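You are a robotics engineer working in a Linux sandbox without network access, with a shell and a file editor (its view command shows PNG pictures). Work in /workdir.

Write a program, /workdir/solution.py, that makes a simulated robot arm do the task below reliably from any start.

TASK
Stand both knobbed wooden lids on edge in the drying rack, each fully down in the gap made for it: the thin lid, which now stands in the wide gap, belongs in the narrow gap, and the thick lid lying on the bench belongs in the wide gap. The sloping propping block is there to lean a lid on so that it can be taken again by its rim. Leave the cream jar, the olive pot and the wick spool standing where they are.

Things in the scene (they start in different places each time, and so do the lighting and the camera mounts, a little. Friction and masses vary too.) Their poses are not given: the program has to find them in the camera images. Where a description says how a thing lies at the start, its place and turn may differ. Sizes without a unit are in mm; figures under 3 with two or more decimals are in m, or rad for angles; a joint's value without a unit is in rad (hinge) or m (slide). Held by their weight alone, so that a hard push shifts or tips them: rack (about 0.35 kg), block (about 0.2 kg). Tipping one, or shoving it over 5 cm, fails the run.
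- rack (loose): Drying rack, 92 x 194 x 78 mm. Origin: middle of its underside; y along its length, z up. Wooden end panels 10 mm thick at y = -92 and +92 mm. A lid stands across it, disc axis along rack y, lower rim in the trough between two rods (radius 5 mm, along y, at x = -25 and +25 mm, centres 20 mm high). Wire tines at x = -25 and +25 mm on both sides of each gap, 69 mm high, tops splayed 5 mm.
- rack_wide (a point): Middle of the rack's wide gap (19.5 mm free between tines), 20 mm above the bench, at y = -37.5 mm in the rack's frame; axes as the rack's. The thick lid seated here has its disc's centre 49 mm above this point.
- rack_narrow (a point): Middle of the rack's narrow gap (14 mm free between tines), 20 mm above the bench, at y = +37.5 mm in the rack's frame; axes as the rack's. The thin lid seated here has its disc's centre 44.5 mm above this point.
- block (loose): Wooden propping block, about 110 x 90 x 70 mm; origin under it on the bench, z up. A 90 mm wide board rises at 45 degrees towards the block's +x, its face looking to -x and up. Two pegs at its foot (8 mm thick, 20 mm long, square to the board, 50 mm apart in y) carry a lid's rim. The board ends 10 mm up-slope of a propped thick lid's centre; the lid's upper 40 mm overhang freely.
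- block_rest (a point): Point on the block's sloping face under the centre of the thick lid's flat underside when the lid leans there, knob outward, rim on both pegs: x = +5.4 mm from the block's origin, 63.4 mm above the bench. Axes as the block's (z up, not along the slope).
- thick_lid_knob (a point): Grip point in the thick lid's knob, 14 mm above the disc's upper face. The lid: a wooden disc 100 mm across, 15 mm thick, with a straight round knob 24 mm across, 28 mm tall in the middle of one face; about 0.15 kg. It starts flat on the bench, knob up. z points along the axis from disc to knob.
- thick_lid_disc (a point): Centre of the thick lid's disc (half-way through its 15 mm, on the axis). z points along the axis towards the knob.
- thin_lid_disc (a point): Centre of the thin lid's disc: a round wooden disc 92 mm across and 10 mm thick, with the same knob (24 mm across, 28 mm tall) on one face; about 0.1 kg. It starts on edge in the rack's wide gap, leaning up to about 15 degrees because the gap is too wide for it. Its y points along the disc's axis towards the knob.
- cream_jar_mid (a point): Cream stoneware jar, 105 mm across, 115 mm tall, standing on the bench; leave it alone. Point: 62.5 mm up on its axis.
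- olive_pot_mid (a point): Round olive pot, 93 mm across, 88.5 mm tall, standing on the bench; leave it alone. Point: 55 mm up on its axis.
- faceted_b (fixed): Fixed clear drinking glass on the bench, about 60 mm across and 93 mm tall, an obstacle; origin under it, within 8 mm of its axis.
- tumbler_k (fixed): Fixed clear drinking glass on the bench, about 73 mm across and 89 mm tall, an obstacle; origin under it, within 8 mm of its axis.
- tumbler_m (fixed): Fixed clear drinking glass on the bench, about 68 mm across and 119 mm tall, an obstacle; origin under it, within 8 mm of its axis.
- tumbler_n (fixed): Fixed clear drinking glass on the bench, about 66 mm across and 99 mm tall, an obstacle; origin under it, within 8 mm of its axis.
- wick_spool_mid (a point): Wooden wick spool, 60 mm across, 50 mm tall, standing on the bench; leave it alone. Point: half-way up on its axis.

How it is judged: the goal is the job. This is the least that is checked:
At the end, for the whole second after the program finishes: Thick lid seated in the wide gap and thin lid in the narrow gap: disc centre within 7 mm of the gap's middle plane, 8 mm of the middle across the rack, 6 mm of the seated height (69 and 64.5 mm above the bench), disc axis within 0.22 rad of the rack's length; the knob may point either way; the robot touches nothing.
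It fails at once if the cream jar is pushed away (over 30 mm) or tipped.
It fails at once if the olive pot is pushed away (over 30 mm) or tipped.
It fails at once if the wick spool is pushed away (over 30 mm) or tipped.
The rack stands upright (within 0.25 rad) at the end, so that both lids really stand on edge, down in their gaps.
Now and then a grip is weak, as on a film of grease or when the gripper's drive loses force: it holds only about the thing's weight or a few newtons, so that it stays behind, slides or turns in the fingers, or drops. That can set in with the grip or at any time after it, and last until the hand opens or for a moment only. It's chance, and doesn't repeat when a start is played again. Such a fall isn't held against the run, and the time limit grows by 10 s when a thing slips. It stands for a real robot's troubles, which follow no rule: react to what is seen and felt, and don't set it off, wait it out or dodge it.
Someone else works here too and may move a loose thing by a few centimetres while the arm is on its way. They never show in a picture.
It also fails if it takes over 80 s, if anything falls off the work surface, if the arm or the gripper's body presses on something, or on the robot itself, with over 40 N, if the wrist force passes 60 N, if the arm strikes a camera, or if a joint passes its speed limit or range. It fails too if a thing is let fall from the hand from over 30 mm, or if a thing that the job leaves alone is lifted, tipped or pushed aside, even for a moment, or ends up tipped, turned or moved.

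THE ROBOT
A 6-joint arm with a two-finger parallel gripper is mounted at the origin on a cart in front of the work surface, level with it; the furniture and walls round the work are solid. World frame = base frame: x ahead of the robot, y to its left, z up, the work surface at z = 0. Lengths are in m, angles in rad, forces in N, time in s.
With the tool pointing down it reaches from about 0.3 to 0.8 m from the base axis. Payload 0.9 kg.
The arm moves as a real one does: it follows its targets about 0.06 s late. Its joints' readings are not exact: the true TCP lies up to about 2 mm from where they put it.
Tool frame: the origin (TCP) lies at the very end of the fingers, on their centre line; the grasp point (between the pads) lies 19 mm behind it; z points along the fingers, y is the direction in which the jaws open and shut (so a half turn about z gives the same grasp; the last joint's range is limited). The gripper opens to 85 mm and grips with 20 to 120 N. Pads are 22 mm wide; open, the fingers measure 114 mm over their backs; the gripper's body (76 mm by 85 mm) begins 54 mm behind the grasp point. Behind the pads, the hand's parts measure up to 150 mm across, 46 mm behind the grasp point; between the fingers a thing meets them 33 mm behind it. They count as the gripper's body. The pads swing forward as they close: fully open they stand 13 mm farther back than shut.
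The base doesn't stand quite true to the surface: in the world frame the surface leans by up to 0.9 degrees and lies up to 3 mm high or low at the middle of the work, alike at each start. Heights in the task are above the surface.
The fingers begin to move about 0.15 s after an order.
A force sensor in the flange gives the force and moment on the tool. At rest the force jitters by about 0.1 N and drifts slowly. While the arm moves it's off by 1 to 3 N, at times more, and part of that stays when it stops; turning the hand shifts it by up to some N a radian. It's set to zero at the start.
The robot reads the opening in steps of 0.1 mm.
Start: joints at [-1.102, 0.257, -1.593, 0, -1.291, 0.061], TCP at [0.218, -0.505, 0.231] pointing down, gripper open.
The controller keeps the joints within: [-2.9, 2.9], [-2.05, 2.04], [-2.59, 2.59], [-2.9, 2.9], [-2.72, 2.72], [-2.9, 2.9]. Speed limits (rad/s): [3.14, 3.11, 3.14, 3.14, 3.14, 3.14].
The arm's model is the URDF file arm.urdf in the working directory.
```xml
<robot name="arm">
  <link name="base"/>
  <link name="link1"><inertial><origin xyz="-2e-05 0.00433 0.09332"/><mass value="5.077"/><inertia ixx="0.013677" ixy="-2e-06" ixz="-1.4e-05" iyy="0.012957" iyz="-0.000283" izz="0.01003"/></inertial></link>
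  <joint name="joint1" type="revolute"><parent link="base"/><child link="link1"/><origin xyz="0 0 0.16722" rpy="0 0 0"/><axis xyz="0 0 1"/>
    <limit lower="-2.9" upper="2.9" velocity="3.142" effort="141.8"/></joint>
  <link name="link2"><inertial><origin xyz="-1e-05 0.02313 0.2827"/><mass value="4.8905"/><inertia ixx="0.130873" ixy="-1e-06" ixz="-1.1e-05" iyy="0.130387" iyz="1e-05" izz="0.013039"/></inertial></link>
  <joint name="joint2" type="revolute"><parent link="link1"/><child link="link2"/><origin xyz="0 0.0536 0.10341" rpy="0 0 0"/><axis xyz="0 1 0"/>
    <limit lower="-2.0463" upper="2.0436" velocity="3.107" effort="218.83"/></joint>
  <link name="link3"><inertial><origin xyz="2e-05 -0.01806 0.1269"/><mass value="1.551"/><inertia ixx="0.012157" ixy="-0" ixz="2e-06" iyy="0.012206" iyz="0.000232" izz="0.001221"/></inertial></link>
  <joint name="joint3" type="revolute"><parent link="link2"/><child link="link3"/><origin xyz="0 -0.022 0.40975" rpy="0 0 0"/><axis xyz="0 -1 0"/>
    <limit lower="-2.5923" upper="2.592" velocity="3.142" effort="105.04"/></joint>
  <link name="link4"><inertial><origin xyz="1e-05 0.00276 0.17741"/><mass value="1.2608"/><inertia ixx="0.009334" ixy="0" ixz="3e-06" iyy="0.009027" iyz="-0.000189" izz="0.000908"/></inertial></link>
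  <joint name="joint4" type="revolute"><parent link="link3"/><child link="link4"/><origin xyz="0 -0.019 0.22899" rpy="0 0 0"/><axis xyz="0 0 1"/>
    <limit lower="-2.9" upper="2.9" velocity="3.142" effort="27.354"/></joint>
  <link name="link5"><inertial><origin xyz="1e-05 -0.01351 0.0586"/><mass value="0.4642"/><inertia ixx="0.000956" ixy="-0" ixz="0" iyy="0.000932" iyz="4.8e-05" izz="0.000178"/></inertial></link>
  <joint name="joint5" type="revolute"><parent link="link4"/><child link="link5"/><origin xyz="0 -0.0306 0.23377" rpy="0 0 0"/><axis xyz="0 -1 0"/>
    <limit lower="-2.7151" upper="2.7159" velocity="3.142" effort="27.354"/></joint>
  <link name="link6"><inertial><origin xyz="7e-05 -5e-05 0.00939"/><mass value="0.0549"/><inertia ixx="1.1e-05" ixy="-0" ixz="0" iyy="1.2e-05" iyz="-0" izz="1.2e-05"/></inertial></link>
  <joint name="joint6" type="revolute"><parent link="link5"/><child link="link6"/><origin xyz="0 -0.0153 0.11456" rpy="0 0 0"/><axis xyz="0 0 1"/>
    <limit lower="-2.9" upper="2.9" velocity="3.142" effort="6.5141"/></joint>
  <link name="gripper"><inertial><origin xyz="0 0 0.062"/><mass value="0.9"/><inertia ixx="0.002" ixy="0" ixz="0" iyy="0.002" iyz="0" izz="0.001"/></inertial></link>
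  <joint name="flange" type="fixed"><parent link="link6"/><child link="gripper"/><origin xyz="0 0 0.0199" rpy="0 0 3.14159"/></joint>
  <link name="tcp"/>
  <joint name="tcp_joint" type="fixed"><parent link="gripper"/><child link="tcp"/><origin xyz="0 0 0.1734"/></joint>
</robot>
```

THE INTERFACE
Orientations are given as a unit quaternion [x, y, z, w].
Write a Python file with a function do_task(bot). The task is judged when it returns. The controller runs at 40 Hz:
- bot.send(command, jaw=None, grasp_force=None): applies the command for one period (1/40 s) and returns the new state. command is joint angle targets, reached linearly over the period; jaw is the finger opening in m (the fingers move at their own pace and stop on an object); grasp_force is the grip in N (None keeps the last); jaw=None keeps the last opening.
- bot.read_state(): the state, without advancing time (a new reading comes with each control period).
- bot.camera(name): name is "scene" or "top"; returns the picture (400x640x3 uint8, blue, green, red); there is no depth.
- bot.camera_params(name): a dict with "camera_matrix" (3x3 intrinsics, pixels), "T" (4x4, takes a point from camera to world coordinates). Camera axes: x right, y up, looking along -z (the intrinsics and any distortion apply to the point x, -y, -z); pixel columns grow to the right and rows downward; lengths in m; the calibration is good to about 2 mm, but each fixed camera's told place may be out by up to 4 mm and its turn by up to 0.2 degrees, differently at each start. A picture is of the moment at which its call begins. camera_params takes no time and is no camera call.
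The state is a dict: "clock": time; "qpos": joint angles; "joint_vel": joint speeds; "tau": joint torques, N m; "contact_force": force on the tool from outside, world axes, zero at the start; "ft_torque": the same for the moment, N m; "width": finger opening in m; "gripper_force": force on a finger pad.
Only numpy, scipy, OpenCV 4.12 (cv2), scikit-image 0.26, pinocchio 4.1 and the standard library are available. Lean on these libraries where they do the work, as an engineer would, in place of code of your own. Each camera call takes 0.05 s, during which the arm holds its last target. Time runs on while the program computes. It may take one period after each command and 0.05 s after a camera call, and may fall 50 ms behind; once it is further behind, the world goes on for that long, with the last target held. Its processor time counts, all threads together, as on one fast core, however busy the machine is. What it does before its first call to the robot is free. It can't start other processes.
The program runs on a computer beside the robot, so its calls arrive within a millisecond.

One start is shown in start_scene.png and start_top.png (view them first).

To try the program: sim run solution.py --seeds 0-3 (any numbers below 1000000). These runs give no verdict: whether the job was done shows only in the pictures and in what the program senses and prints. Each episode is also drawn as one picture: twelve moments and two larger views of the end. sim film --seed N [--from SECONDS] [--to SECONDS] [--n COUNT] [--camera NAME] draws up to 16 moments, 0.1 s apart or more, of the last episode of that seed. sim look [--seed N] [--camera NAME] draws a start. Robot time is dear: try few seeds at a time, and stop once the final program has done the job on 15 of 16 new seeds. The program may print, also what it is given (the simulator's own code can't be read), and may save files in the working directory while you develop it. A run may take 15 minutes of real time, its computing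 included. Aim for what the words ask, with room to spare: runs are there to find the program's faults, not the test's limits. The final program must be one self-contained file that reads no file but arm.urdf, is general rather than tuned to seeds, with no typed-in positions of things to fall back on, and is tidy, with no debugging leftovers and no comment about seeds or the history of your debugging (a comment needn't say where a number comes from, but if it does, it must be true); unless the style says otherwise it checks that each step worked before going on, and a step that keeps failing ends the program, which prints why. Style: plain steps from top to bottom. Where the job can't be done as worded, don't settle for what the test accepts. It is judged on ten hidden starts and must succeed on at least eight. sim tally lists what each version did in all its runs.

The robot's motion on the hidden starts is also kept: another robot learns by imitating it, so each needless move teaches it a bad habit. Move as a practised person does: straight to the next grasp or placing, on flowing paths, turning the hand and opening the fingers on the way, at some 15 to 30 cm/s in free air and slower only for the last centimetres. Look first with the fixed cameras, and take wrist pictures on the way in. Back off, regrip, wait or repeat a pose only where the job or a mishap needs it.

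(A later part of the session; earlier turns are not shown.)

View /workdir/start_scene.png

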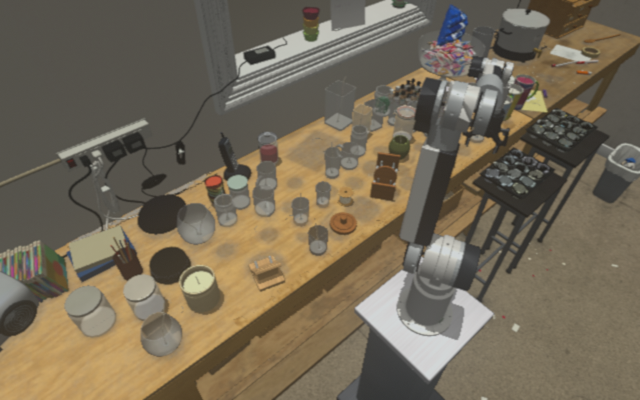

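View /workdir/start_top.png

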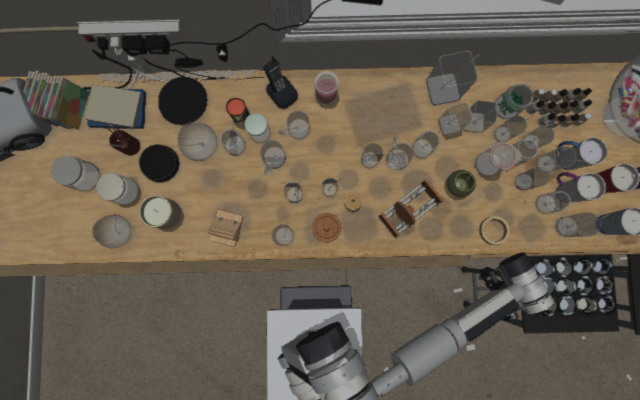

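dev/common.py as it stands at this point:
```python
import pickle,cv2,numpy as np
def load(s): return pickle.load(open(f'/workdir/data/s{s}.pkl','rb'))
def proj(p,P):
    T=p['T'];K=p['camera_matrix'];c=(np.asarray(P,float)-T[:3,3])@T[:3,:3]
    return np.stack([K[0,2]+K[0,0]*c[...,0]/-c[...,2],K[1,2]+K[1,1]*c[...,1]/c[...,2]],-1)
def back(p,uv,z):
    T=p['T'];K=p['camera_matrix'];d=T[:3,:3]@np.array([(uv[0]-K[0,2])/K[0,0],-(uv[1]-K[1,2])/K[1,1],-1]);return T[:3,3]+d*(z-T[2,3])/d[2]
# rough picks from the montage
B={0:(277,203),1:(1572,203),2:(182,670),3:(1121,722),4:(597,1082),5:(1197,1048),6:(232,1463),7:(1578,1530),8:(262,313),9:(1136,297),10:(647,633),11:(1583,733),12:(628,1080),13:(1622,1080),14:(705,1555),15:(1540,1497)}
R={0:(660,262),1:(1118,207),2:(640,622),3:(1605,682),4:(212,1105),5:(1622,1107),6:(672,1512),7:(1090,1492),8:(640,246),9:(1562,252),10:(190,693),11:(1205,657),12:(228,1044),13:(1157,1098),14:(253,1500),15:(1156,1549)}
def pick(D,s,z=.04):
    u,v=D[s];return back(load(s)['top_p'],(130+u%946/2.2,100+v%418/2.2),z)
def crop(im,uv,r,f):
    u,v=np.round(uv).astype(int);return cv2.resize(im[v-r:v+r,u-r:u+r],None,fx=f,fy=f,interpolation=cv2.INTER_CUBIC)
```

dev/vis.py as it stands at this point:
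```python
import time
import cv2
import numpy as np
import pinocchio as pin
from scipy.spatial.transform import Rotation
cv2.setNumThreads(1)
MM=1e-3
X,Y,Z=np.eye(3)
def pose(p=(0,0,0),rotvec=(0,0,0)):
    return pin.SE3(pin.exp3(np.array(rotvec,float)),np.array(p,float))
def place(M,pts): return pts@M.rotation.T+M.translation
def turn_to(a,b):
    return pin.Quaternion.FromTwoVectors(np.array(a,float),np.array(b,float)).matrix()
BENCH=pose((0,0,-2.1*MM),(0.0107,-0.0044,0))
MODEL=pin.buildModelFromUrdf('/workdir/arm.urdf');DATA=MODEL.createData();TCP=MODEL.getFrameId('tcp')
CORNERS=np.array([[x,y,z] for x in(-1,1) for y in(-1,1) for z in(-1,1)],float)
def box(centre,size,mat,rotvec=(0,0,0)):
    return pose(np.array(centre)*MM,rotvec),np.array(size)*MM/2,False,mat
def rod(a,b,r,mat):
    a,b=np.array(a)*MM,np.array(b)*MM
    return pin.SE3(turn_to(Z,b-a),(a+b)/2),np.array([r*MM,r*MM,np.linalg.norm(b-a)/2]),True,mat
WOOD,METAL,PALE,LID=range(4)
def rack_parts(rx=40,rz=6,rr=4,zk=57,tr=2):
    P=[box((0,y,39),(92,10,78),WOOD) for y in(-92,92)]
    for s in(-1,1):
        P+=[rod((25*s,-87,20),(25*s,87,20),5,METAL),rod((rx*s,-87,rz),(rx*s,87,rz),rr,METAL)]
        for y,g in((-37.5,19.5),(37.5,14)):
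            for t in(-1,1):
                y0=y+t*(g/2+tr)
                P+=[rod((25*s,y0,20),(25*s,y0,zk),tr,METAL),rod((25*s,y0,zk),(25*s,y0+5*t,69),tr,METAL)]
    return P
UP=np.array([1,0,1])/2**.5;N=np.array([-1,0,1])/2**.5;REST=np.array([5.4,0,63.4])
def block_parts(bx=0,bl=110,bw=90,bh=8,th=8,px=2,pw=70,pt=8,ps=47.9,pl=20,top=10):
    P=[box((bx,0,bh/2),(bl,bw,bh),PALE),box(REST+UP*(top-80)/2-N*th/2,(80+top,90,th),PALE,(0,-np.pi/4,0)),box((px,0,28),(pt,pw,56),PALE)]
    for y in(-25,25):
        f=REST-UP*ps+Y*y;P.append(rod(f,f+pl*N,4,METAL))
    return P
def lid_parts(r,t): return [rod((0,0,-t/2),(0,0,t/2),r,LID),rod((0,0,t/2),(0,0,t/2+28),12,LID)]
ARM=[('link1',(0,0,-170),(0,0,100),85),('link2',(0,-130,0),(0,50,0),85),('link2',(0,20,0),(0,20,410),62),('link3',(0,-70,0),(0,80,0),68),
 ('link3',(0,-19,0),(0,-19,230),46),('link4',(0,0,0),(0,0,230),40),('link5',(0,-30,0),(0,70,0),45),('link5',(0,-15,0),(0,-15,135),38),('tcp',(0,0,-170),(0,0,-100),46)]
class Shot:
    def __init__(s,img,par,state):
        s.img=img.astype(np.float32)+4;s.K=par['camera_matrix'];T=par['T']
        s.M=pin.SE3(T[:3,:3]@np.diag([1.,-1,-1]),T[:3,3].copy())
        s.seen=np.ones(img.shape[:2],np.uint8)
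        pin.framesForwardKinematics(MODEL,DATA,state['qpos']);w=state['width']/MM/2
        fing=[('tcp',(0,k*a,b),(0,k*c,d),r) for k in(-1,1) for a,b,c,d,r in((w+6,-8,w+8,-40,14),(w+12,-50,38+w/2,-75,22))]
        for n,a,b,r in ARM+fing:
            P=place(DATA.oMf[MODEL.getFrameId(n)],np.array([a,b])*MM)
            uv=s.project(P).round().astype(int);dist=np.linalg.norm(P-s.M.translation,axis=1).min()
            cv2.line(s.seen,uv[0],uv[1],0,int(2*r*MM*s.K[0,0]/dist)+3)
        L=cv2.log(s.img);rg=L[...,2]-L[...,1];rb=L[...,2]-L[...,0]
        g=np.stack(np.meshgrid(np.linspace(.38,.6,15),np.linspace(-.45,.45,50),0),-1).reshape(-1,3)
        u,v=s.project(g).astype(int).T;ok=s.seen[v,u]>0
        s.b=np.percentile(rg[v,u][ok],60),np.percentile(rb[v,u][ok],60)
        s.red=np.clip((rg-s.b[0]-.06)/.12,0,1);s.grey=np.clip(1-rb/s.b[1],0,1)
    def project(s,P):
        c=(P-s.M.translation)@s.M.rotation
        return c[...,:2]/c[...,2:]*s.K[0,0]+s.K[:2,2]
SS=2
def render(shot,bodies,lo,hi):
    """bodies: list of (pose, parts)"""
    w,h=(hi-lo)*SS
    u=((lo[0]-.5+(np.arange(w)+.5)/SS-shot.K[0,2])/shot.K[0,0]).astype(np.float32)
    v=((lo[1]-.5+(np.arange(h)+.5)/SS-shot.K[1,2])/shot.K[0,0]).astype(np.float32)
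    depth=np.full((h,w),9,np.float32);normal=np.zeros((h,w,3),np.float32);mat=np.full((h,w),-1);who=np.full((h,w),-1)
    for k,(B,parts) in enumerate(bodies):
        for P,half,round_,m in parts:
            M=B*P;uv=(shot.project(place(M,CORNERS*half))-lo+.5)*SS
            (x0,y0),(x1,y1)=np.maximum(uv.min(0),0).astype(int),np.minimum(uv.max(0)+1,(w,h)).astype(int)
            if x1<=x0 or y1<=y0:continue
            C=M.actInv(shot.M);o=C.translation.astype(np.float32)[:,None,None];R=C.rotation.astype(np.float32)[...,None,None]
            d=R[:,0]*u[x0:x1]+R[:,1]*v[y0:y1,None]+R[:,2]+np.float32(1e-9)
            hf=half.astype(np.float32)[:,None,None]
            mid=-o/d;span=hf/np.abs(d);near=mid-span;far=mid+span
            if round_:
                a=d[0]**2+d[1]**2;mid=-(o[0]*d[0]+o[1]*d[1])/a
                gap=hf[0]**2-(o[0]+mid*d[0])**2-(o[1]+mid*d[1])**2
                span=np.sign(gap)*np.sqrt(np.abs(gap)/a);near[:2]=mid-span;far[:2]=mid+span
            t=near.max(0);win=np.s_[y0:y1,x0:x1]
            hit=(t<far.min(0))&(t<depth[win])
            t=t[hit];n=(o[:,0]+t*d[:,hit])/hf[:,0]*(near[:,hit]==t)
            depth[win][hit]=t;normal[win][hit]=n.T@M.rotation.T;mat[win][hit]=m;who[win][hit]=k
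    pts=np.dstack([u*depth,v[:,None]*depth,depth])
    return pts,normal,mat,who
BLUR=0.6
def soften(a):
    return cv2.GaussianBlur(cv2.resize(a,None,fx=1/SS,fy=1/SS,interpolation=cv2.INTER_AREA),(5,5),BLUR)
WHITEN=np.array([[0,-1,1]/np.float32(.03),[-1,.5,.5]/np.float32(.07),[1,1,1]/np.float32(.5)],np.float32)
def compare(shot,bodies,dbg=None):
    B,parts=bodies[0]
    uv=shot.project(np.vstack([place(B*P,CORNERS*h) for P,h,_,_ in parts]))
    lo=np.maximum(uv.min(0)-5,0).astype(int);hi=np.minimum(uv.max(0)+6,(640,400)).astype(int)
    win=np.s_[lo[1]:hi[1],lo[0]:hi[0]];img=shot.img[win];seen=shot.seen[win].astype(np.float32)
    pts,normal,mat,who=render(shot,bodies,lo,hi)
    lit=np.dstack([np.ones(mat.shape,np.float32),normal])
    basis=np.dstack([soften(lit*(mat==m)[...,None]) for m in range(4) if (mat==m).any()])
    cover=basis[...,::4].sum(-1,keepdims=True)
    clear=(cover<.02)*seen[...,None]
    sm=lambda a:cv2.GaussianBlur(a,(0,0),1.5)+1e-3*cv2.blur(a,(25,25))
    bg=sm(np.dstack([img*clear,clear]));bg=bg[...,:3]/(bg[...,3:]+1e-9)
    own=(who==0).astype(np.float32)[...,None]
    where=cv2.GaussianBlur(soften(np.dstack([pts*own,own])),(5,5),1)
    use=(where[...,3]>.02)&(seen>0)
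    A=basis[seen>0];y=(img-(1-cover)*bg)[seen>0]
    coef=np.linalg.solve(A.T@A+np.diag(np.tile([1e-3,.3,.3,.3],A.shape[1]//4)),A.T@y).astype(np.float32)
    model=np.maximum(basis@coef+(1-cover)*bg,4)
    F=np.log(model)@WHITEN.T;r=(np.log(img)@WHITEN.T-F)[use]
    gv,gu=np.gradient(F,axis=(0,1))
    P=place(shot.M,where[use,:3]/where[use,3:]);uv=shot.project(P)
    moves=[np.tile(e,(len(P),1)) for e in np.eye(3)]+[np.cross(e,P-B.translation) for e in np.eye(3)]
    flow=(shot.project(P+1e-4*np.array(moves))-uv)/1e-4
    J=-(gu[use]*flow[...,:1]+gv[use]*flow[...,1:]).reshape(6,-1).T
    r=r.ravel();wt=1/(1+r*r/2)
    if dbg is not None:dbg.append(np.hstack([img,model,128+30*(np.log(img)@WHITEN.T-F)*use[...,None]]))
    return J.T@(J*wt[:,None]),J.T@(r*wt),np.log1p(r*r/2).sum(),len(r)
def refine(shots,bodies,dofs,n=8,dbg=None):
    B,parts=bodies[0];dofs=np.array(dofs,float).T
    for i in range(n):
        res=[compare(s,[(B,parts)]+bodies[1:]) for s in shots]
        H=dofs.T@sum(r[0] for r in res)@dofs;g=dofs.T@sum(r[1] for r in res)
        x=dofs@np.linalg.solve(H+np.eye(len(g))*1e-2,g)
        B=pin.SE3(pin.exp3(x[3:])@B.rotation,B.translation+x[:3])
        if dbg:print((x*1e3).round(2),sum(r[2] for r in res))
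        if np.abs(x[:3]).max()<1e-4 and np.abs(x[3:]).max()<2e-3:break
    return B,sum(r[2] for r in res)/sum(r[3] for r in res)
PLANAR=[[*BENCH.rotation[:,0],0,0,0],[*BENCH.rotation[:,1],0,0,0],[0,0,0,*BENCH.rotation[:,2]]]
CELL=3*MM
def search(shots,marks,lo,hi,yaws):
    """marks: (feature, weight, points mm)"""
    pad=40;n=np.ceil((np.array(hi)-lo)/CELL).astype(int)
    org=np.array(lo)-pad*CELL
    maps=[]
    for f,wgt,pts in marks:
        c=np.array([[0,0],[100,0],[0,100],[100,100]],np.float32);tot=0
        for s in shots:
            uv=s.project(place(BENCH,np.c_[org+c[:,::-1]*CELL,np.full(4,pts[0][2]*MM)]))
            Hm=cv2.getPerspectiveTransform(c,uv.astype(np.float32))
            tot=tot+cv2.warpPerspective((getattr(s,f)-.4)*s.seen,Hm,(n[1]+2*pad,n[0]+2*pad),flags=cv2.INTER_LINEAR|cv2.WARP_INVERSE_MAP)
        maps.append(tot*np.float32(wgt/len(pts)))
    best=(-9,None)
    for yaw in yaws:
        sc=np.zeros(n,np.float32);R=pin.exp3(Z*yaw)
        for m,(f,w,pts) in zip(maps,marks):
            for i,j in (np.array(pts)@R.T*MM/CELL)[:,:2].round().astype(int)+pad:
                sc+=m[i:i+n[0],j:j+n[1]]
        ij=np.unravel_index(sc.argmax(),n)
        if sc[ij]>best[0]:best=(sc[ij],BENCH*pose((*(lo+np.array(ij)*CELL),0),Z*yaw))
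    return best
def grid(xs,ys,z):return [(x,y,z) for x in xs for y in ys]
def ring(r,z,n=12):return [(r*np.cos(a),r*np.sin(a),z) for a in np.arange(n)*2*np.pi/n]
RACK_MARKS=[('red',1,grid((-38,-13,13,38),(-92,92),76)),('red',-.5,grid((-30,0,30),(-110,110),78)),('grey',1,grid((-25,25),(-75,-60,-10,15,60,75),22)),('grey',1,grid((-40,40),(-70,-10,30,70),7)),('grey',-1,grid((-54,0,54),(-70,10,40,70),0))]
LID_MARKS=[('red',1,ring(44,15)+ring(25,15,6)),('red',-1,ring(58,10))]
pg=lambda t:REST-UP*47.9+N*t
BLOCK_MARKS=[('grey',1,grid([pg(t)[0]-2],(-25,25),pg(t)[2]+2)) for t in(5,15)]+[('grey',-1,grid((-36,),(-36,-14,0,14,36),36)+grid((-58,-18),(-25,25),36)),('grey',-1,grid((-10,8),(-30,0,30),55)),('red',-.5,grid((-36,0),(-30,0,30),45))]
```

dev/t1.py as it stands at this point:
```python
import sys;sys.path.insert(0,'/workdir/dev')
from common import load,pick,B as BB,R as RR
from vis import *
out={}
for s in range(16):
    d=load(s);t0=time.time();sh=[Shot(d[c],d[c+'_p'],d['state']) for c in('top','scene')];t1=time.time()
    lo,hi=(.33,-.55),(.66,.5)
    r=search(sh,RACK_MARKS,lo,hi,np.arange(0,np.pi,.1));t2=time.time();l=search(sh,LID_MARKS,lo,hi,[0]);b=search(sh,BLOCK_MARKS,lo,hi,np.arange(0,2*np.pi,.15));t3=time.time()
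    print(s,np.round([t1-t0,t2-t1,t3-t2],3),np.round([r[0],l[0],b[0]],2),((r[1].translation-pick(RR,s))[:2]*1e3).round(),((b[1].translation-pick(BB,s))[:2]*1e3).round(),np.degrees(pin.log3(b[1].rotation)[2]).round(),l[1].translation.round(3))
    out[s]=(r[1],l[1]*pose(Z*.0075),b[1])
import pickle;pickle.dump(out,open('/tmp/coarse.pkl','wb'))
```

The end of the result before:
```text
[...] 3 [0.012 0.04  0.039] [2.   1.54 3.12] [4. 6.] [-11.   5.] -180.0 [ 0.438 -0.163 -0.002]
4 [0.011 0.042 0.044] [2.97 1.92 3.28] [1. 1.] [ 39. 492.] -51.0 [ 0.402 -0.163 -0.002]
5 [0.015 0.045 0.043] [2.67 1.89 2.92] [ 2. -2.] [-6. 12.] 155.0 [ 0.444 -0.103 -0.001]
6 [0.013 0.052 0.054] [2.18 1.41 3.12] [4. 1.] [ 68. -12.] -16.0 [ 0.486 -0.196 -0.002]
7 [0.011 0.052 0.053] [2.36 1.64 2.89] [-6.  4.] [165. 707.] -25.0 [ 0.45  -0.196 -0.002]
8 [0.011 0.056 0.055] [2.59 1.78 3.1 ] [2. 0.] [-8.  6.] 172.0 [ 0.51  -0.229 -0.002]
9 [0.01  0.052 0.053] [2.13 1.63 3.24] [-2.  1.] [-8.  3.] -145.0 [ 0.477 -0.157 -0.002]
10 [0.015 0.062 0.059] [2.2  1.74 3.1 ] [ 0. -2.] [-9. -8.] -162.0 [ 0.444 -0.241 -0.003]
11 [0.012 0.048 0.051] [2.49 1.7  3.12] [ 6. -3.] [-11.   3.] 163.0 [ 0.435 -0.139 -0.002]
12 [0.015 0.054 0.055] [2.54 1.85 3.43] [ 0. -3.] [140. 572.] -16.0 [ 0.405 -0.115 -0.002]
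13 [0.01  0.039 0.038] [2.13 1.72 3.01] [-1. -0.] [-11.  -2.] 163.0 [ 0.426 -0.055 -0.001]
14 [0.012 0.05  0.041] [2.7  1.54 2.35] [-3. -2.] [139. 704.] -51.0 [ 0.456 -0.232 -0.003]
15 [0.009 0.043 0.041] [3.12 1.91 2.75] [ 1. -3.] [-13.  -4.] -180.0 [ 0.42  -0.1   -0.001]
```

```bash
cd /workdir; python3 - <<'E'
s=open('dev/vis.py').read()
s=s[:s.index('RACK_MARKS=')]+'''RACK_MARKS=[('red',1,grid((-38,-13,13,38),(-92,92),76)),('red',-1,grid((-30,0,30),(-116,116),78)),('grey',1,grid((-25,25),(-75,-60,-10,15,60,75),22)),('grey',1,grid((-40,40),(-70,-10,30,70),7)),('grey',-2,grid((-54,0,54),(-70,10,40,70),0))]
LID_MARKS=[('red',1,ring(44,15)+ring(25,15,6)),('red',-1,ring(58,10))]
pg=lambda t:REST-UP*47.9+N*t
BLOCK_MARKS=[('grey',.5,grid([pg(t)[0]],(-25,25),pg(t)[2]+1)) for t in(5,15)]+[('grey',-.7,grid((-36,),(-36,-14,0,14,36),36)+grid((-58,-14),(-25,25),36)),('grey',-.3,grid((-10,8),(-30,0,30),55))]
'''
open('dev/vis.py','w').write(s)
E
cat > dev/t1.py <<'E'
import sys;sys.path.insert(0,'/workdir/dev')
from common import load,pick,B as BB,R as RR
from vis import *
out={};im=[]
for s in range(16):
    d=load(s);t0=time.time();sh=[Shot(d[c],d[c+'_p'],d['state']) for c in('top','scene')];t1=time.time()
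    lo,hi=(.33,-.55),(.66,.5)
    r=search(sh,RACK_MARKS,lo,hi,np.arange(0,np.pi,.1));t2=time.time();l=search(sh,LID_MARKS,lo,hi,[0]);
    sv=[x.seen.copy() for x in sh]
    for x in sh: cv2.fillConvexPoly(x.seen,cv2.convexHull(x.project(place(r[1]*pose(Z*.04),CORNERS*[.05,.1,.04])).astype(np.int32)),0)
    b=search(sh,BLOCK_MARKS,lo,hi,np.arange(0,2*np.pi,.15));t3=time.time()
    for x,v in zip(sh,sv):x.seen=v
    fl=pose((-.036,0,0))*pose(rotvec=Z*np.pi)*pose((.036,0,0))
    fits=[refine(sh,[(b[1]*F,block_parts())],PLANAR) for F in(pose(),fl)]
    B=min(fits,key=lambda f:f[1])[0]
    print(s,np.round([t1-t0,t2-t1,t3-t2,time.time()-t3],3),np.round([r[0],l[0],b[0]],2),((r[1].translation-pick(RR,s))[:2]*1e3).round(),((B.translation-pick(BB,s))[:2]*1e3).round(),np.degrees(pin.log3(B.rotation)[2]).round(),[round(f[1],3) for f in fits])
    # thin lid
    Rk=r[1]
    def lidpose(R,lean): return R*pose((0,-.0375,.04),X*lean)*pose((0,0,.0245),-X*np.pi/2)
    c=[]
    for F in(pose(),pose(rotvec=Z*np.pi)):
      for lean in(-.22,0,.22):
        P=place(lidpose(Rk*F,lean),np.array(ring(35,0)+ring(15,0))*MM)
        c.append((sum((x.red*x.seen)[tuple(x.project(P).round().astype(int).T[::-1])].mean() for x in sh),Rk*F,lidpose(Rk*F,lean)))
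    _,Rk,L=max(c,key=lambda c:c[0])
    for i in range(2):
      L,_=refine(sh,[(L,lid_parts(46,10)),(Rk,rack_parts())],np.eye(6),4)
      Rk,_=refine(sh,[(Rk,rack_parts()),(L,lid_parts(46,10))],PLANAR,4)
    K,_=refine(sh,[(l[1]*pose(Z*.0075),lid_parts(50,15))],PLANAR[:2])
    out[s]=(Rk,L,K,B)
    if s in(0,1,5,14):
      dbg=[]
      for x in sh:
        compare(x,[(Rk,rack_parts()),(L,lid_parts(46,10))],dbg);compare(x,[(B,block_parts())],dbg)
      im.append(np.vstack([cv2.copyMakeBorder(a,0,0,0,300-a.shape[1],0) for a in dbg]))
import pickle;pickle.dump(out,open('/tmp/coarse.pkl','wb'))
h=max(i.shape[0] for i in im);im=[cv2.copyMakeBorder(a,0,h-a.shape[0],0,0,0)[:,:260] for a in im]
cv2.imwrite('/tmp/a.png',cv2.resize(np.vstack([np.hstack(im[:2]),np.hstack(im[2:])]),None,fx=3.6,fy=3.6,interpolation=cv2.INTER_CUBIC).clip(0,255).astype(np.uint8))
E
export OMP_NUM_THREADS=1; python3 dev/t1.py
```

View /tmp/a.png

```text
0 [0.058 0.041 0.034 0.135] [2.38 1.49 1.46] [2. 5.] [61. 17.] 11.0 [np.float32(0.149), np.float32(0.143)]
1 [0.129 0.038 0.03  0.13 ] [3.92 1.94 1.21] [ 3. -3.] [-7. -5.] -172.0 [np.float32(0.115), np.float32(0.313)]
2 [0.018 0.038 0.039 0.149] [2.03 1.42 1.25] [ 4. 10.] [-12.  13.] 173.0 [np.float32(0.186), np.float32(0.162)]
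3 [0.055 0.039 0.033 0.175] [2.84 1.54 1.44] [4. 6.] [61.  9.] 7.0 [np.float32(0.137), np.float32(0.133)]
4 [0.011 0.053 0.041 0.172] [3.85 1.92 1.27] [1. 1.] [-6. -2.] 171.0 [np.float32(0.219), np.float32(0.235)]
5 [0.009 0.038 0.033 0.151] [3.34 1.89 1.27] [ 2. -2.] [ 67. -21.] -25.0 [np.float32(0.231), np.float32(0.196)]
6 [0.045 0.041 0.043 0.174] [2.64 1.41 1.32] [4. 1.] [ 74. -11.] -14.0 [np.float32(0.152), np.float32(0.217)]
7 [0.063 0.055 0.043 0.174] [3.46 1.64 1.25] [-6.  4.] [-17.  -9.] -169.0 [np.float32(0.12), np.float32(0.177)]
8 [0.011 0.061 0.046 0.161] [3.18 1.78 1.32] [2. 0.] [69. -4.] -6.0 [np.float32(0.234), np.float32(0.318)]
9 [0.008 0.052 0.045 0.208] [2.78 1.63 1.51] [-5.  1.] [53. 45.] 36.0 [np.float32(0.179), np.float32(0.176)]
10 [0.046 0.061 0.053 0.205] [3.12 1.74 1.39] [ 0. -2.] [-8. -9.] -163.0 [np.float32(0.099), np.float32(0.193)]
11 [0.012 0.061 0.049 0.178] [3.19 1.7  1.44] [ 6. -3.] [-8.  3.] 163.0 [np.float32(0.103), np.float32(0.164)]
12 [0.012 0.044 0.032 0.143] [3.42 1.85 1.15] [ 0. -3.] [-8. -3.] 174.0 [np.float32(0.131), np.float32(0.177)]
13 [0.009 0.039 0.032 0.124] [2.95 1.72 1.26] [-1. -0.] [-10.  -2.] 166.0 [np.float32(0.133), np.float32(0.173)]
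14 [0.012 0.058 0.046 0.158] [3.51 1.54 0.93] [ 0. -2.] [46.  6.] 10.0 [np.float32(0.177), np.float32(0.134)]
15 [0.035 0.055 0.047 0.141] [4.05 1.91 1.21] [ 1. -3.] [-10.  -4.] -178.0 [np.float32(0.162), np.float32(0.167)]
```

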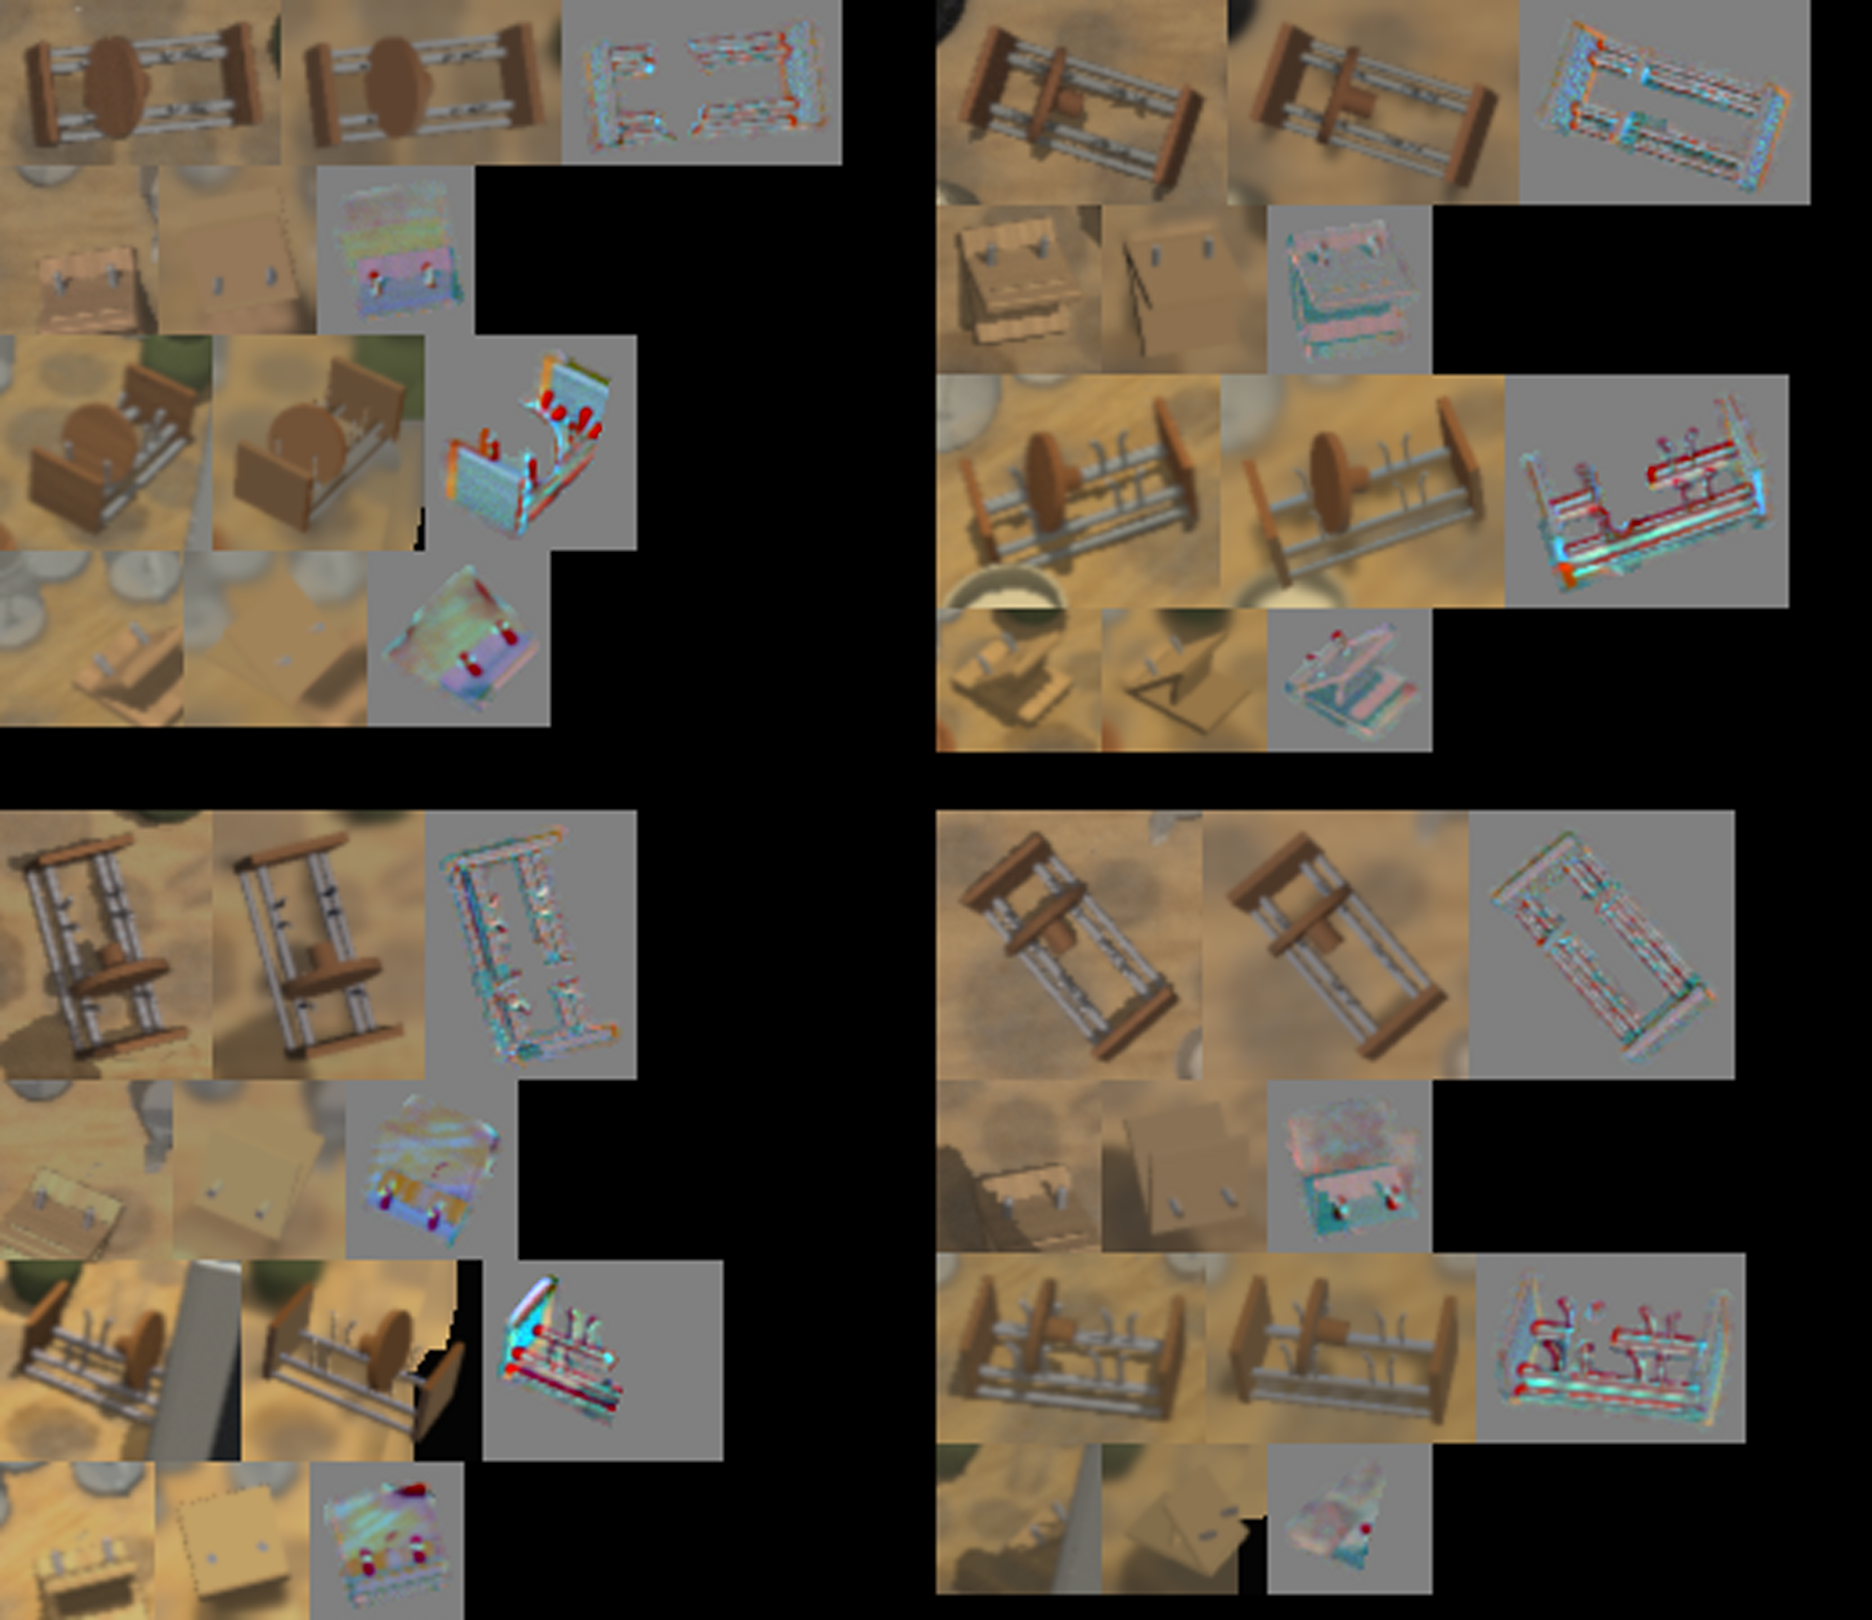

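```bash
cd /workdir; cat > dev/t2.py <<'E'
import sys,pickle;sys.path.insert(0,'/workdir/dev')
from common import load
import vis
from vis import *
C=pickle.load(open('/tmp/coarse.pkl','rb'))
fl=pose((-.036,0,0))*pose(rotvec=Z*np.pi)*pose((.036,0,0))
mode=sys.argv[1]
items=[]
for s in ([0,1,2,3,5,6,8,9,11,13,15] if mode=='b' else [0,1,2,3,4,9,10,13]):
    d=load(s);Rk,L,K,B=C[s]
    if B.rotation[0,0]>0:B=B*fl
    for c in('top','scene'):items.append([Shot(d[c],d[c+'_p'],d['state']),B if mode=='b' else Rk,Rk.actInv(L)])
if mode=='b':
    par=dict(bx=5,bl=110,bw=90,bh=8,th=8,px=2,pw=70,pt=8,ps=47.9,pl=20,top=10);mk=lambda it,p:[(it[1],block_parts(**p))];keys=['bx','bl','bw','bh','th','px','pw','pt','pl']
else:
    par=dict(rx=40,rz=6,rr=4,zk=57,tr=2);mk=lambda it,p:[(it[1],rack_parts(**p)),(it[1]*it[2],lid_parts(46,10))];keys=list(par)
def cost(p):
    r=[compare(it[0],mk(it,p)) for it in items];return np.mean([a[2]/a[3] for a in r])
for rnd,st in enumerate((2,2,1,1,.5)):
    for it in items: it[1]=refine([it[0]],mk(it,par),PLANAR)[0]
    c0=cost(par)
    for k in keys:
        for sg in(1,-1):
            for i in range(4):
                p=dict(par);p[k]+=sg*st*(.5 if k in('tr','rr') else 1);c=cost(p)
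                if c<c0:par,c0=p,c
                else:break
    print(par,c0)
if mode=='r':
  for b in(.4,.5,.6,.7,.8):
    vis.BLUR=b;print(b,[np.mean([(lambda a:a[2]/a[3])(compare(it[0],mk(it,par))) for it in items[k::2]]) for k in(0,1)])
else:
  dbg=[]
  for it in items[:16]:compare(it[0],mk(it,par),dbg)
  dbg=[cv2.copyMakeBorder(a,0,62-a.shape[0],0,190-a.shape[1],0) for a in dbg]
  cv2.imwrite('/tmp/a.png',cv2.resize(np.vstack([np.hstack(dbg[i:i+2]) for i in range(0,16,2)]),None,fx=4,fy=4,interpolation=cv2.INTER_CUBIC).clip(0,255).astype(np.uint8))
E
export OMP_NUM_THREADS=1; python3 dev/t2.py r & python3 dev/t2.py b > /tmp/b.log; wait; cat /tmp/b.log
```

View /tmp/a.png

```text
{'rx': 40, 'rz': 8, 'rr': 5.0, 'zk': 53, 'tr': 3.0} 0.1743074
{'rx': 40, 'rz': 8, 'rr': 5.0, 'zk': 55, 'tr': 3.0} 0.17236887
{'rx': 40, 'rz': 8, 'rr': 4.5, 'zk': 55, 'tr': 3.0} 0.16950427
{'rx': 40, 'rz': 8, 'rr': 4.5, 'zk': 55, 'tr': 3.0} 0.16941361
{'rx': 40, 'rz': 8, 'rr': 4.5, 'zk': 55.5, 'tr': 3.0} 0.16935347
0.4 [np.float32(0.18175207), np.float32(0.26330864)]
0.5 [np.float32(0.14834908), np.float32(0.22886689)]
0.6 [np.float32(0.12976012), np.float32(0.20894685)]
0.7 [np.float32(0.1260646), np.float32(0.20064823)]
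0.8 [np.float32(0.1311824), np.float32(0.19837104)]
{'bx': -3, 'bl': 102, 'bw': 88, 'bh': 10, 'th': 12, 'px': 6, 'pw': 78, 'pt': 12, 'ps': 47.9, 'pl': 24, 'top': 10} 0.13352059
{'bx': -7, 'bl': 100, 'bw': 86, 'bh': 10, 'th': 14, 'px': 8, 'pw': 84, 'pt': 12, 'ps': 47.9, 'pl': 24, 'top': 10} 0.10577465
{'bx': -7, 'bl': 98, 'bw': 87, 'bh': 11, 'th': 13, 'px': 10, 'pw': 83, 'pt': 12, 'ps': 47.9, 'pl': 24, 'top': 10} 0.10017145
{'bx': -6, 'bl': 97, 'bw': 87, 'bh': 12, 'th': 12, 'px': 10, 'pw': 83, 'pt': 13, 'ps': 47.9, 'pl': 24, 'top': 10} 0.09671459
{'bx': -5.5, 'bl': 95.5, 'bw': 87.5, 'bh': 12.5, 'th': 12, 'px': 9.5, 'pw': 83.5, 'pt': 13, 'ps': 47.9, 'pl': 23.5, 'top': 10} 0.09544091
```

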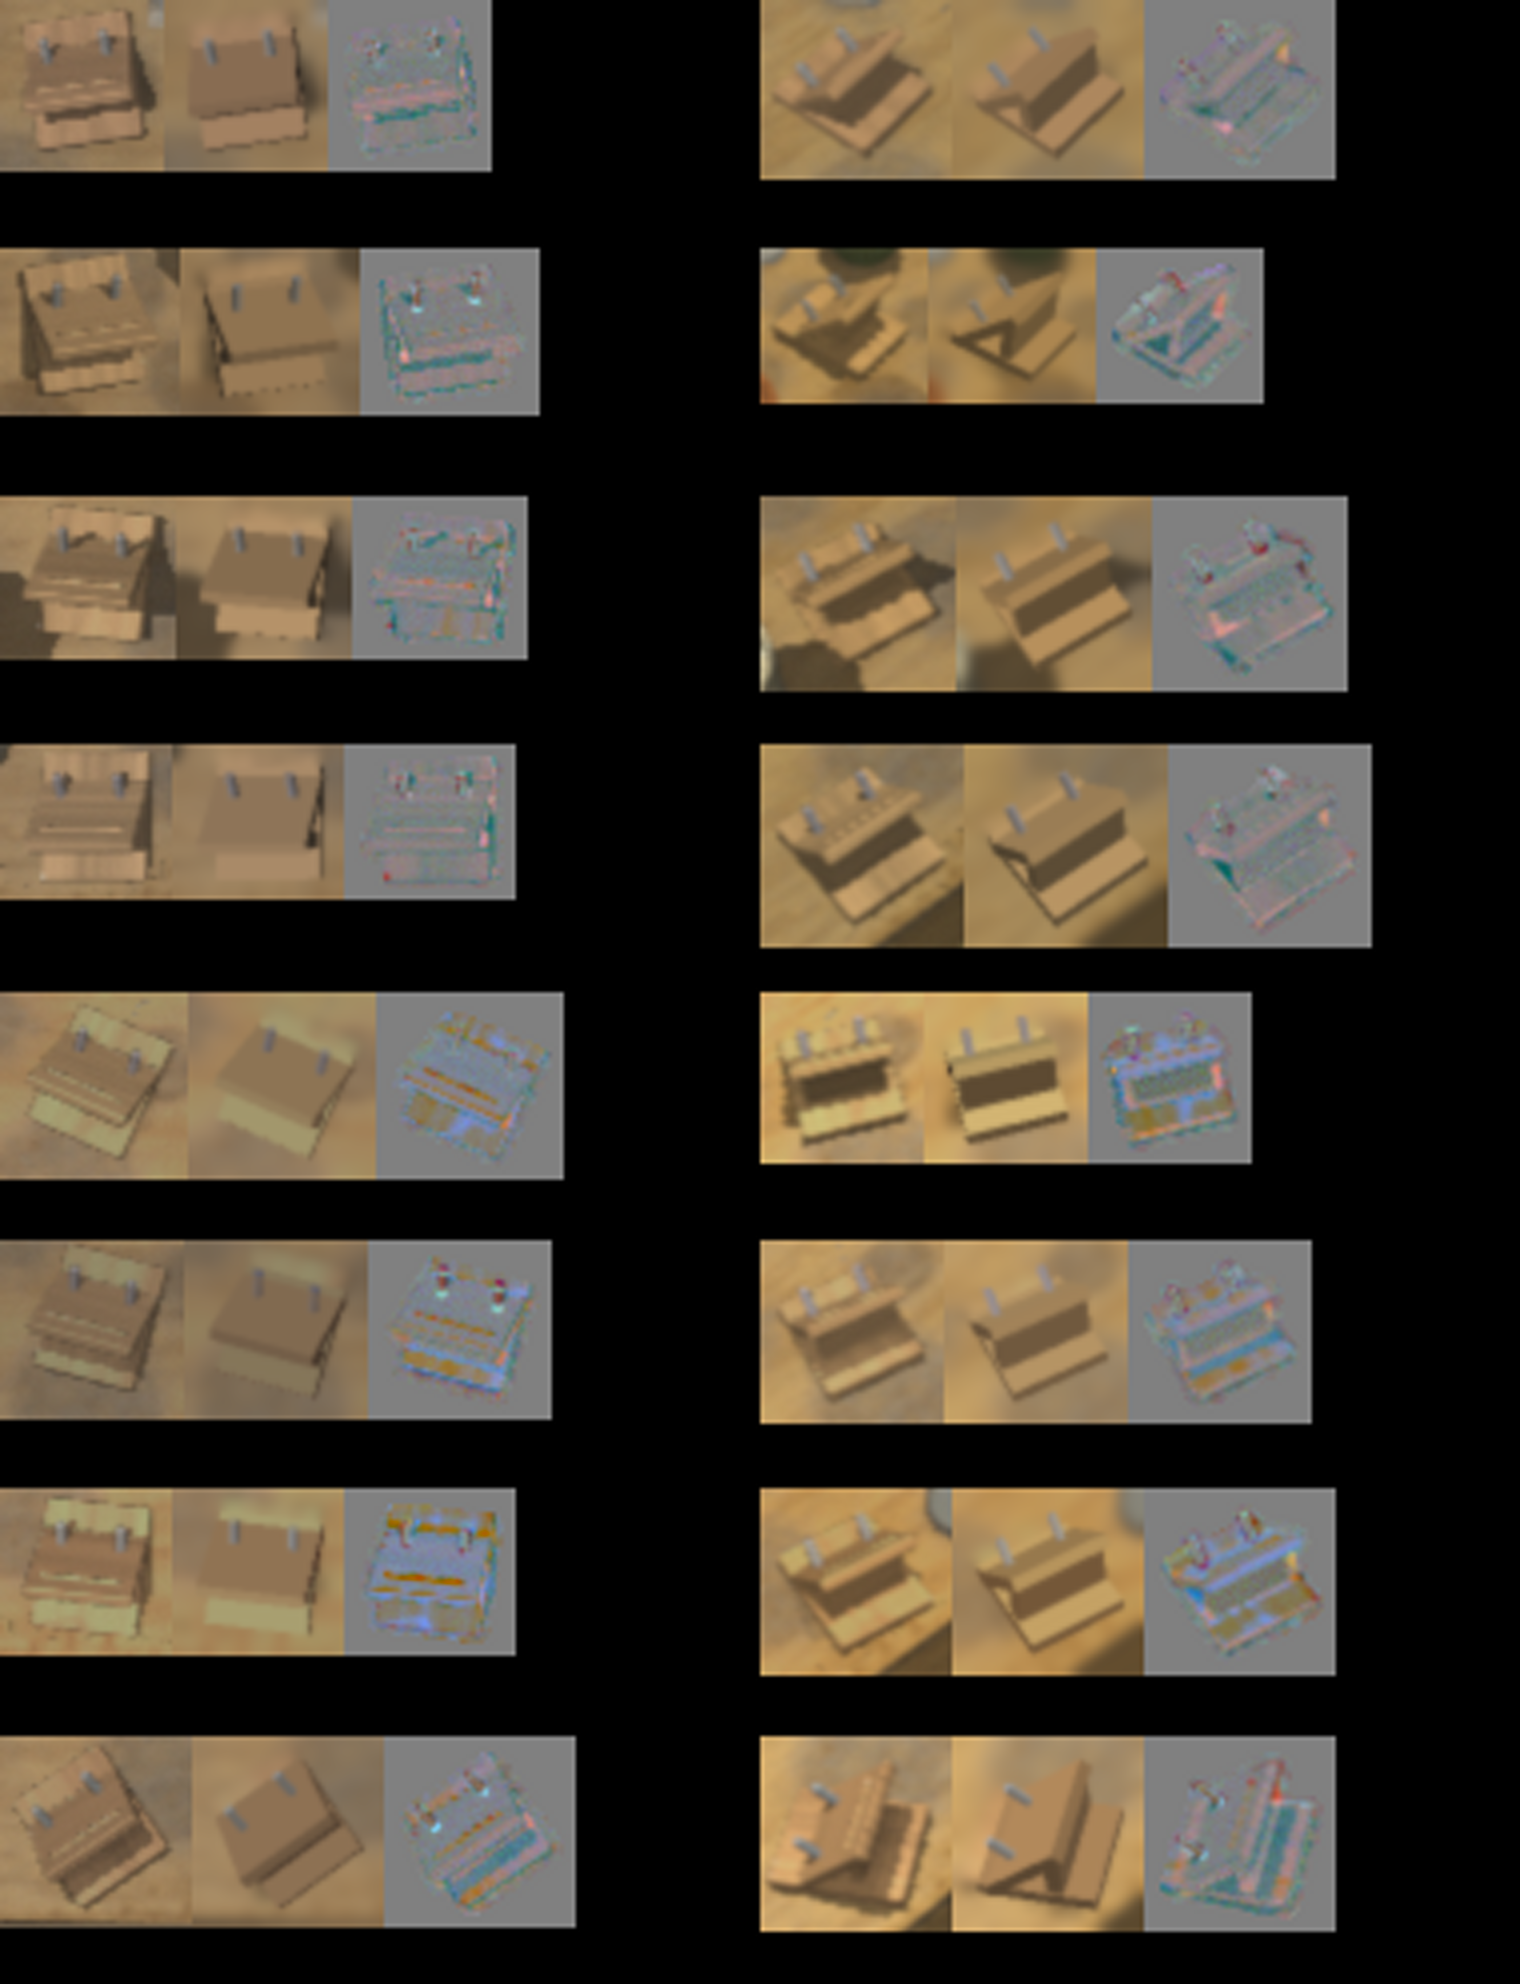

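```bash
cd /workdir; python3 - <<'E'
s=open('dev/vis.py').read()
s=s.replace("rx=40,rz=6,rr=4,zk=57,tr=2","rx=40,rz=8,rr=4.5,zk=55,tr=2.7").replace("BLUR=0.6","BLUR=0.7")
s=s.replace("bx=0,bl=110,bw=90,bh=8,th=8,px=2,pw=70,pt=8,ps=47.9,pl=20,top=10","bx=-10.5,bl=110,bw=90,bh=8,th=10,px=8,pw=70,pt=12,ps=47.9,pl=22,top=10").replace("(top-80)/2","(top-65)/2").replace("80+top","65+top").replace("(px,0,28),(pt,pw,56)","(px,0,30),(pt,pw,60)")
s=s.replace("        s.red=","        s.edge=np.clip(cv2.morphologyEx(L[...,1],cv2.MORPH_GRADIENT,np.ones((3,3)))/.2,0,1)\n        s.red=")
s+='''
for pts in(grid((44,),(-35,-12,12,35),8)+grid((30,),(-45,45),8),grid((12,),(-35,-12,12,35),70)):
    BLOCK_MARKS+=[('edge',.1,pts),('edge',-.1,[(-71-x,y,z) for x,y,z in pts])]
'''
open('dev/vis.py','w').write(s)
E
cat > dev/t3.py <<'E'
import sys,pickle;sys.path.insert(0,'/workdir/dev')
from common import load
from vis import *
np.set_printoptions(suppress=True,linewidth=200)
C=pickle.load(open('/tmp/coarse.pkl','rb'))
D=[]
for s in range(16):
    d=load(s);Rk,L,K,B=C[s];sh=[Shot(d[c],d[c+'_p'],d['state']) for c in('top','scene')]
    sv=[x.seen.copy() for x in sh]
    for x in sh: cv2.fillConvexPoly(x.seen,cv2.convexHull(x.project(place(Rk*pose(Z*.04),CORNERS*[.05,.1,.04])).astype(np.int32)),0)
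    lo,hi=(.33,-.55),(.66,.5)
    b=search(sh,BLOCK_MARKS,lo,hi,np.arange(np.pi/2,1.5*np.pi,.1));b2=search(sh,BLOCK_MARKS,lo,hi,np.arange(-np.pi/2,.5*np.pi,.1))
    for x,v in zip(sh,sv):x.seen=v
    B=b[1];row=[]
    for bodies,dof in(([(Rk,rack_parts()),(L,lid_parts(46,10))],PLANAR),([(K,lid_parts(50,15))],PLANAR[:2]),([(B,block_parts())],PLANAR)):
        a,c=[refine([x],bodies,dof,12)[0] for x in sh]
        off=pose((-.036,0,0)) if bodies[0][0] is B else pose()
        row+=[*((a*off).translation-(c*off).translation)[:2]*1e3,np.degrees(pin.log3(a.actInv(c).rotation)[2])]
    print(s,round(b[0],2),round(b2[0],2),np.round(row,1),Rk.translation[1].round(2));D.append(row)
print(np.mean(D,0).round(1),np.std(D,0).round(1))
E
OMP_NUM_THREADS=1 python3 dev/t3.py
```

```text
0 1.76 1.29 [10.6 -1.6 -0.4 11.  -1.9  0.   9.5  0.3 -0. ] -0.37
1 1.45 0.93 [-3.1  1.6 -0.2 -3.4  0.5  0.  -2.5  0.9  2.2] 0.34
2 1.52 1.0 [ 5.2 -8.2  0.3  7.5 -9.4  0.   5.6 -4.1 -0.5] -0.35
3 1.65 1.08 [-4.7  0.2  0.2 -4.1 -2.1  0.  -4.3 -3.7 -0.6] -0.38
4 1.57 0.99 [-1.8 -0.9  0.3 -4.7  1.1  0.  -8.5  3.3  1. ] 0.28
5 1.46 1.06 [-6.8  0.4 -0.1 -5.7  0.3  0.  -5.9  0.5 -0.6] -0.42
6 1.59 1.15 [-4.3 -1.1  0.  -4.3 -1.2  0.  -6.2 -0.7 -0.4] -0.42
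7 1.33 1.04 [ 5.5 -1.5 -0.1  7.3 -2.   0.  10.  -2.3 -0. ] 0.37
8 1.62 1.12 [-8.9  1.8  0.4 -8.4  2.6  0.  -8.3  1.  -0. ] -0.37
9 1.73 1.24 [ 6.5 -3.3 -0.   7.  -3.2  0.   6.6 -2.3  0.2] -0.3
10 1.49 0.84 [ 0.   0.1 -0.1  0.4  0.4  0.  -0.5  2.9 -0.8] 0.31
11 1.52 1.26 [-1.6 -0.1 -0.2 -0.8 -1.4  0.  -3.6  1.1  1.3] 0.22
12 1.44 0.86 [-0.5  4.3  0.2 -0.4  5.8  0.  -3.   8.   1.3] 0.27
13 1.43 1.02 [ 3.   0.4  0.2  3.3  1.8  0.   1.7  3.5 -0.5] 0.3
14 1.05 0.82 [-3.9 -0.8 -0.2 -3.8 -0.6  0.  -3.5  1.9 -4.9] 0.23
15 1.45 0.91 [ 0.7  3.  -0.3  3.4  1.7  0.   4.8  1.1  0.6] 0.3
[-0.3 -0.4 -0.   0.3 -0.5  0.  -0.5  0.7 -0.1] [5.1 2.7 0.2 5.5 3.1 0.  5.9 2.9 1.5]
```

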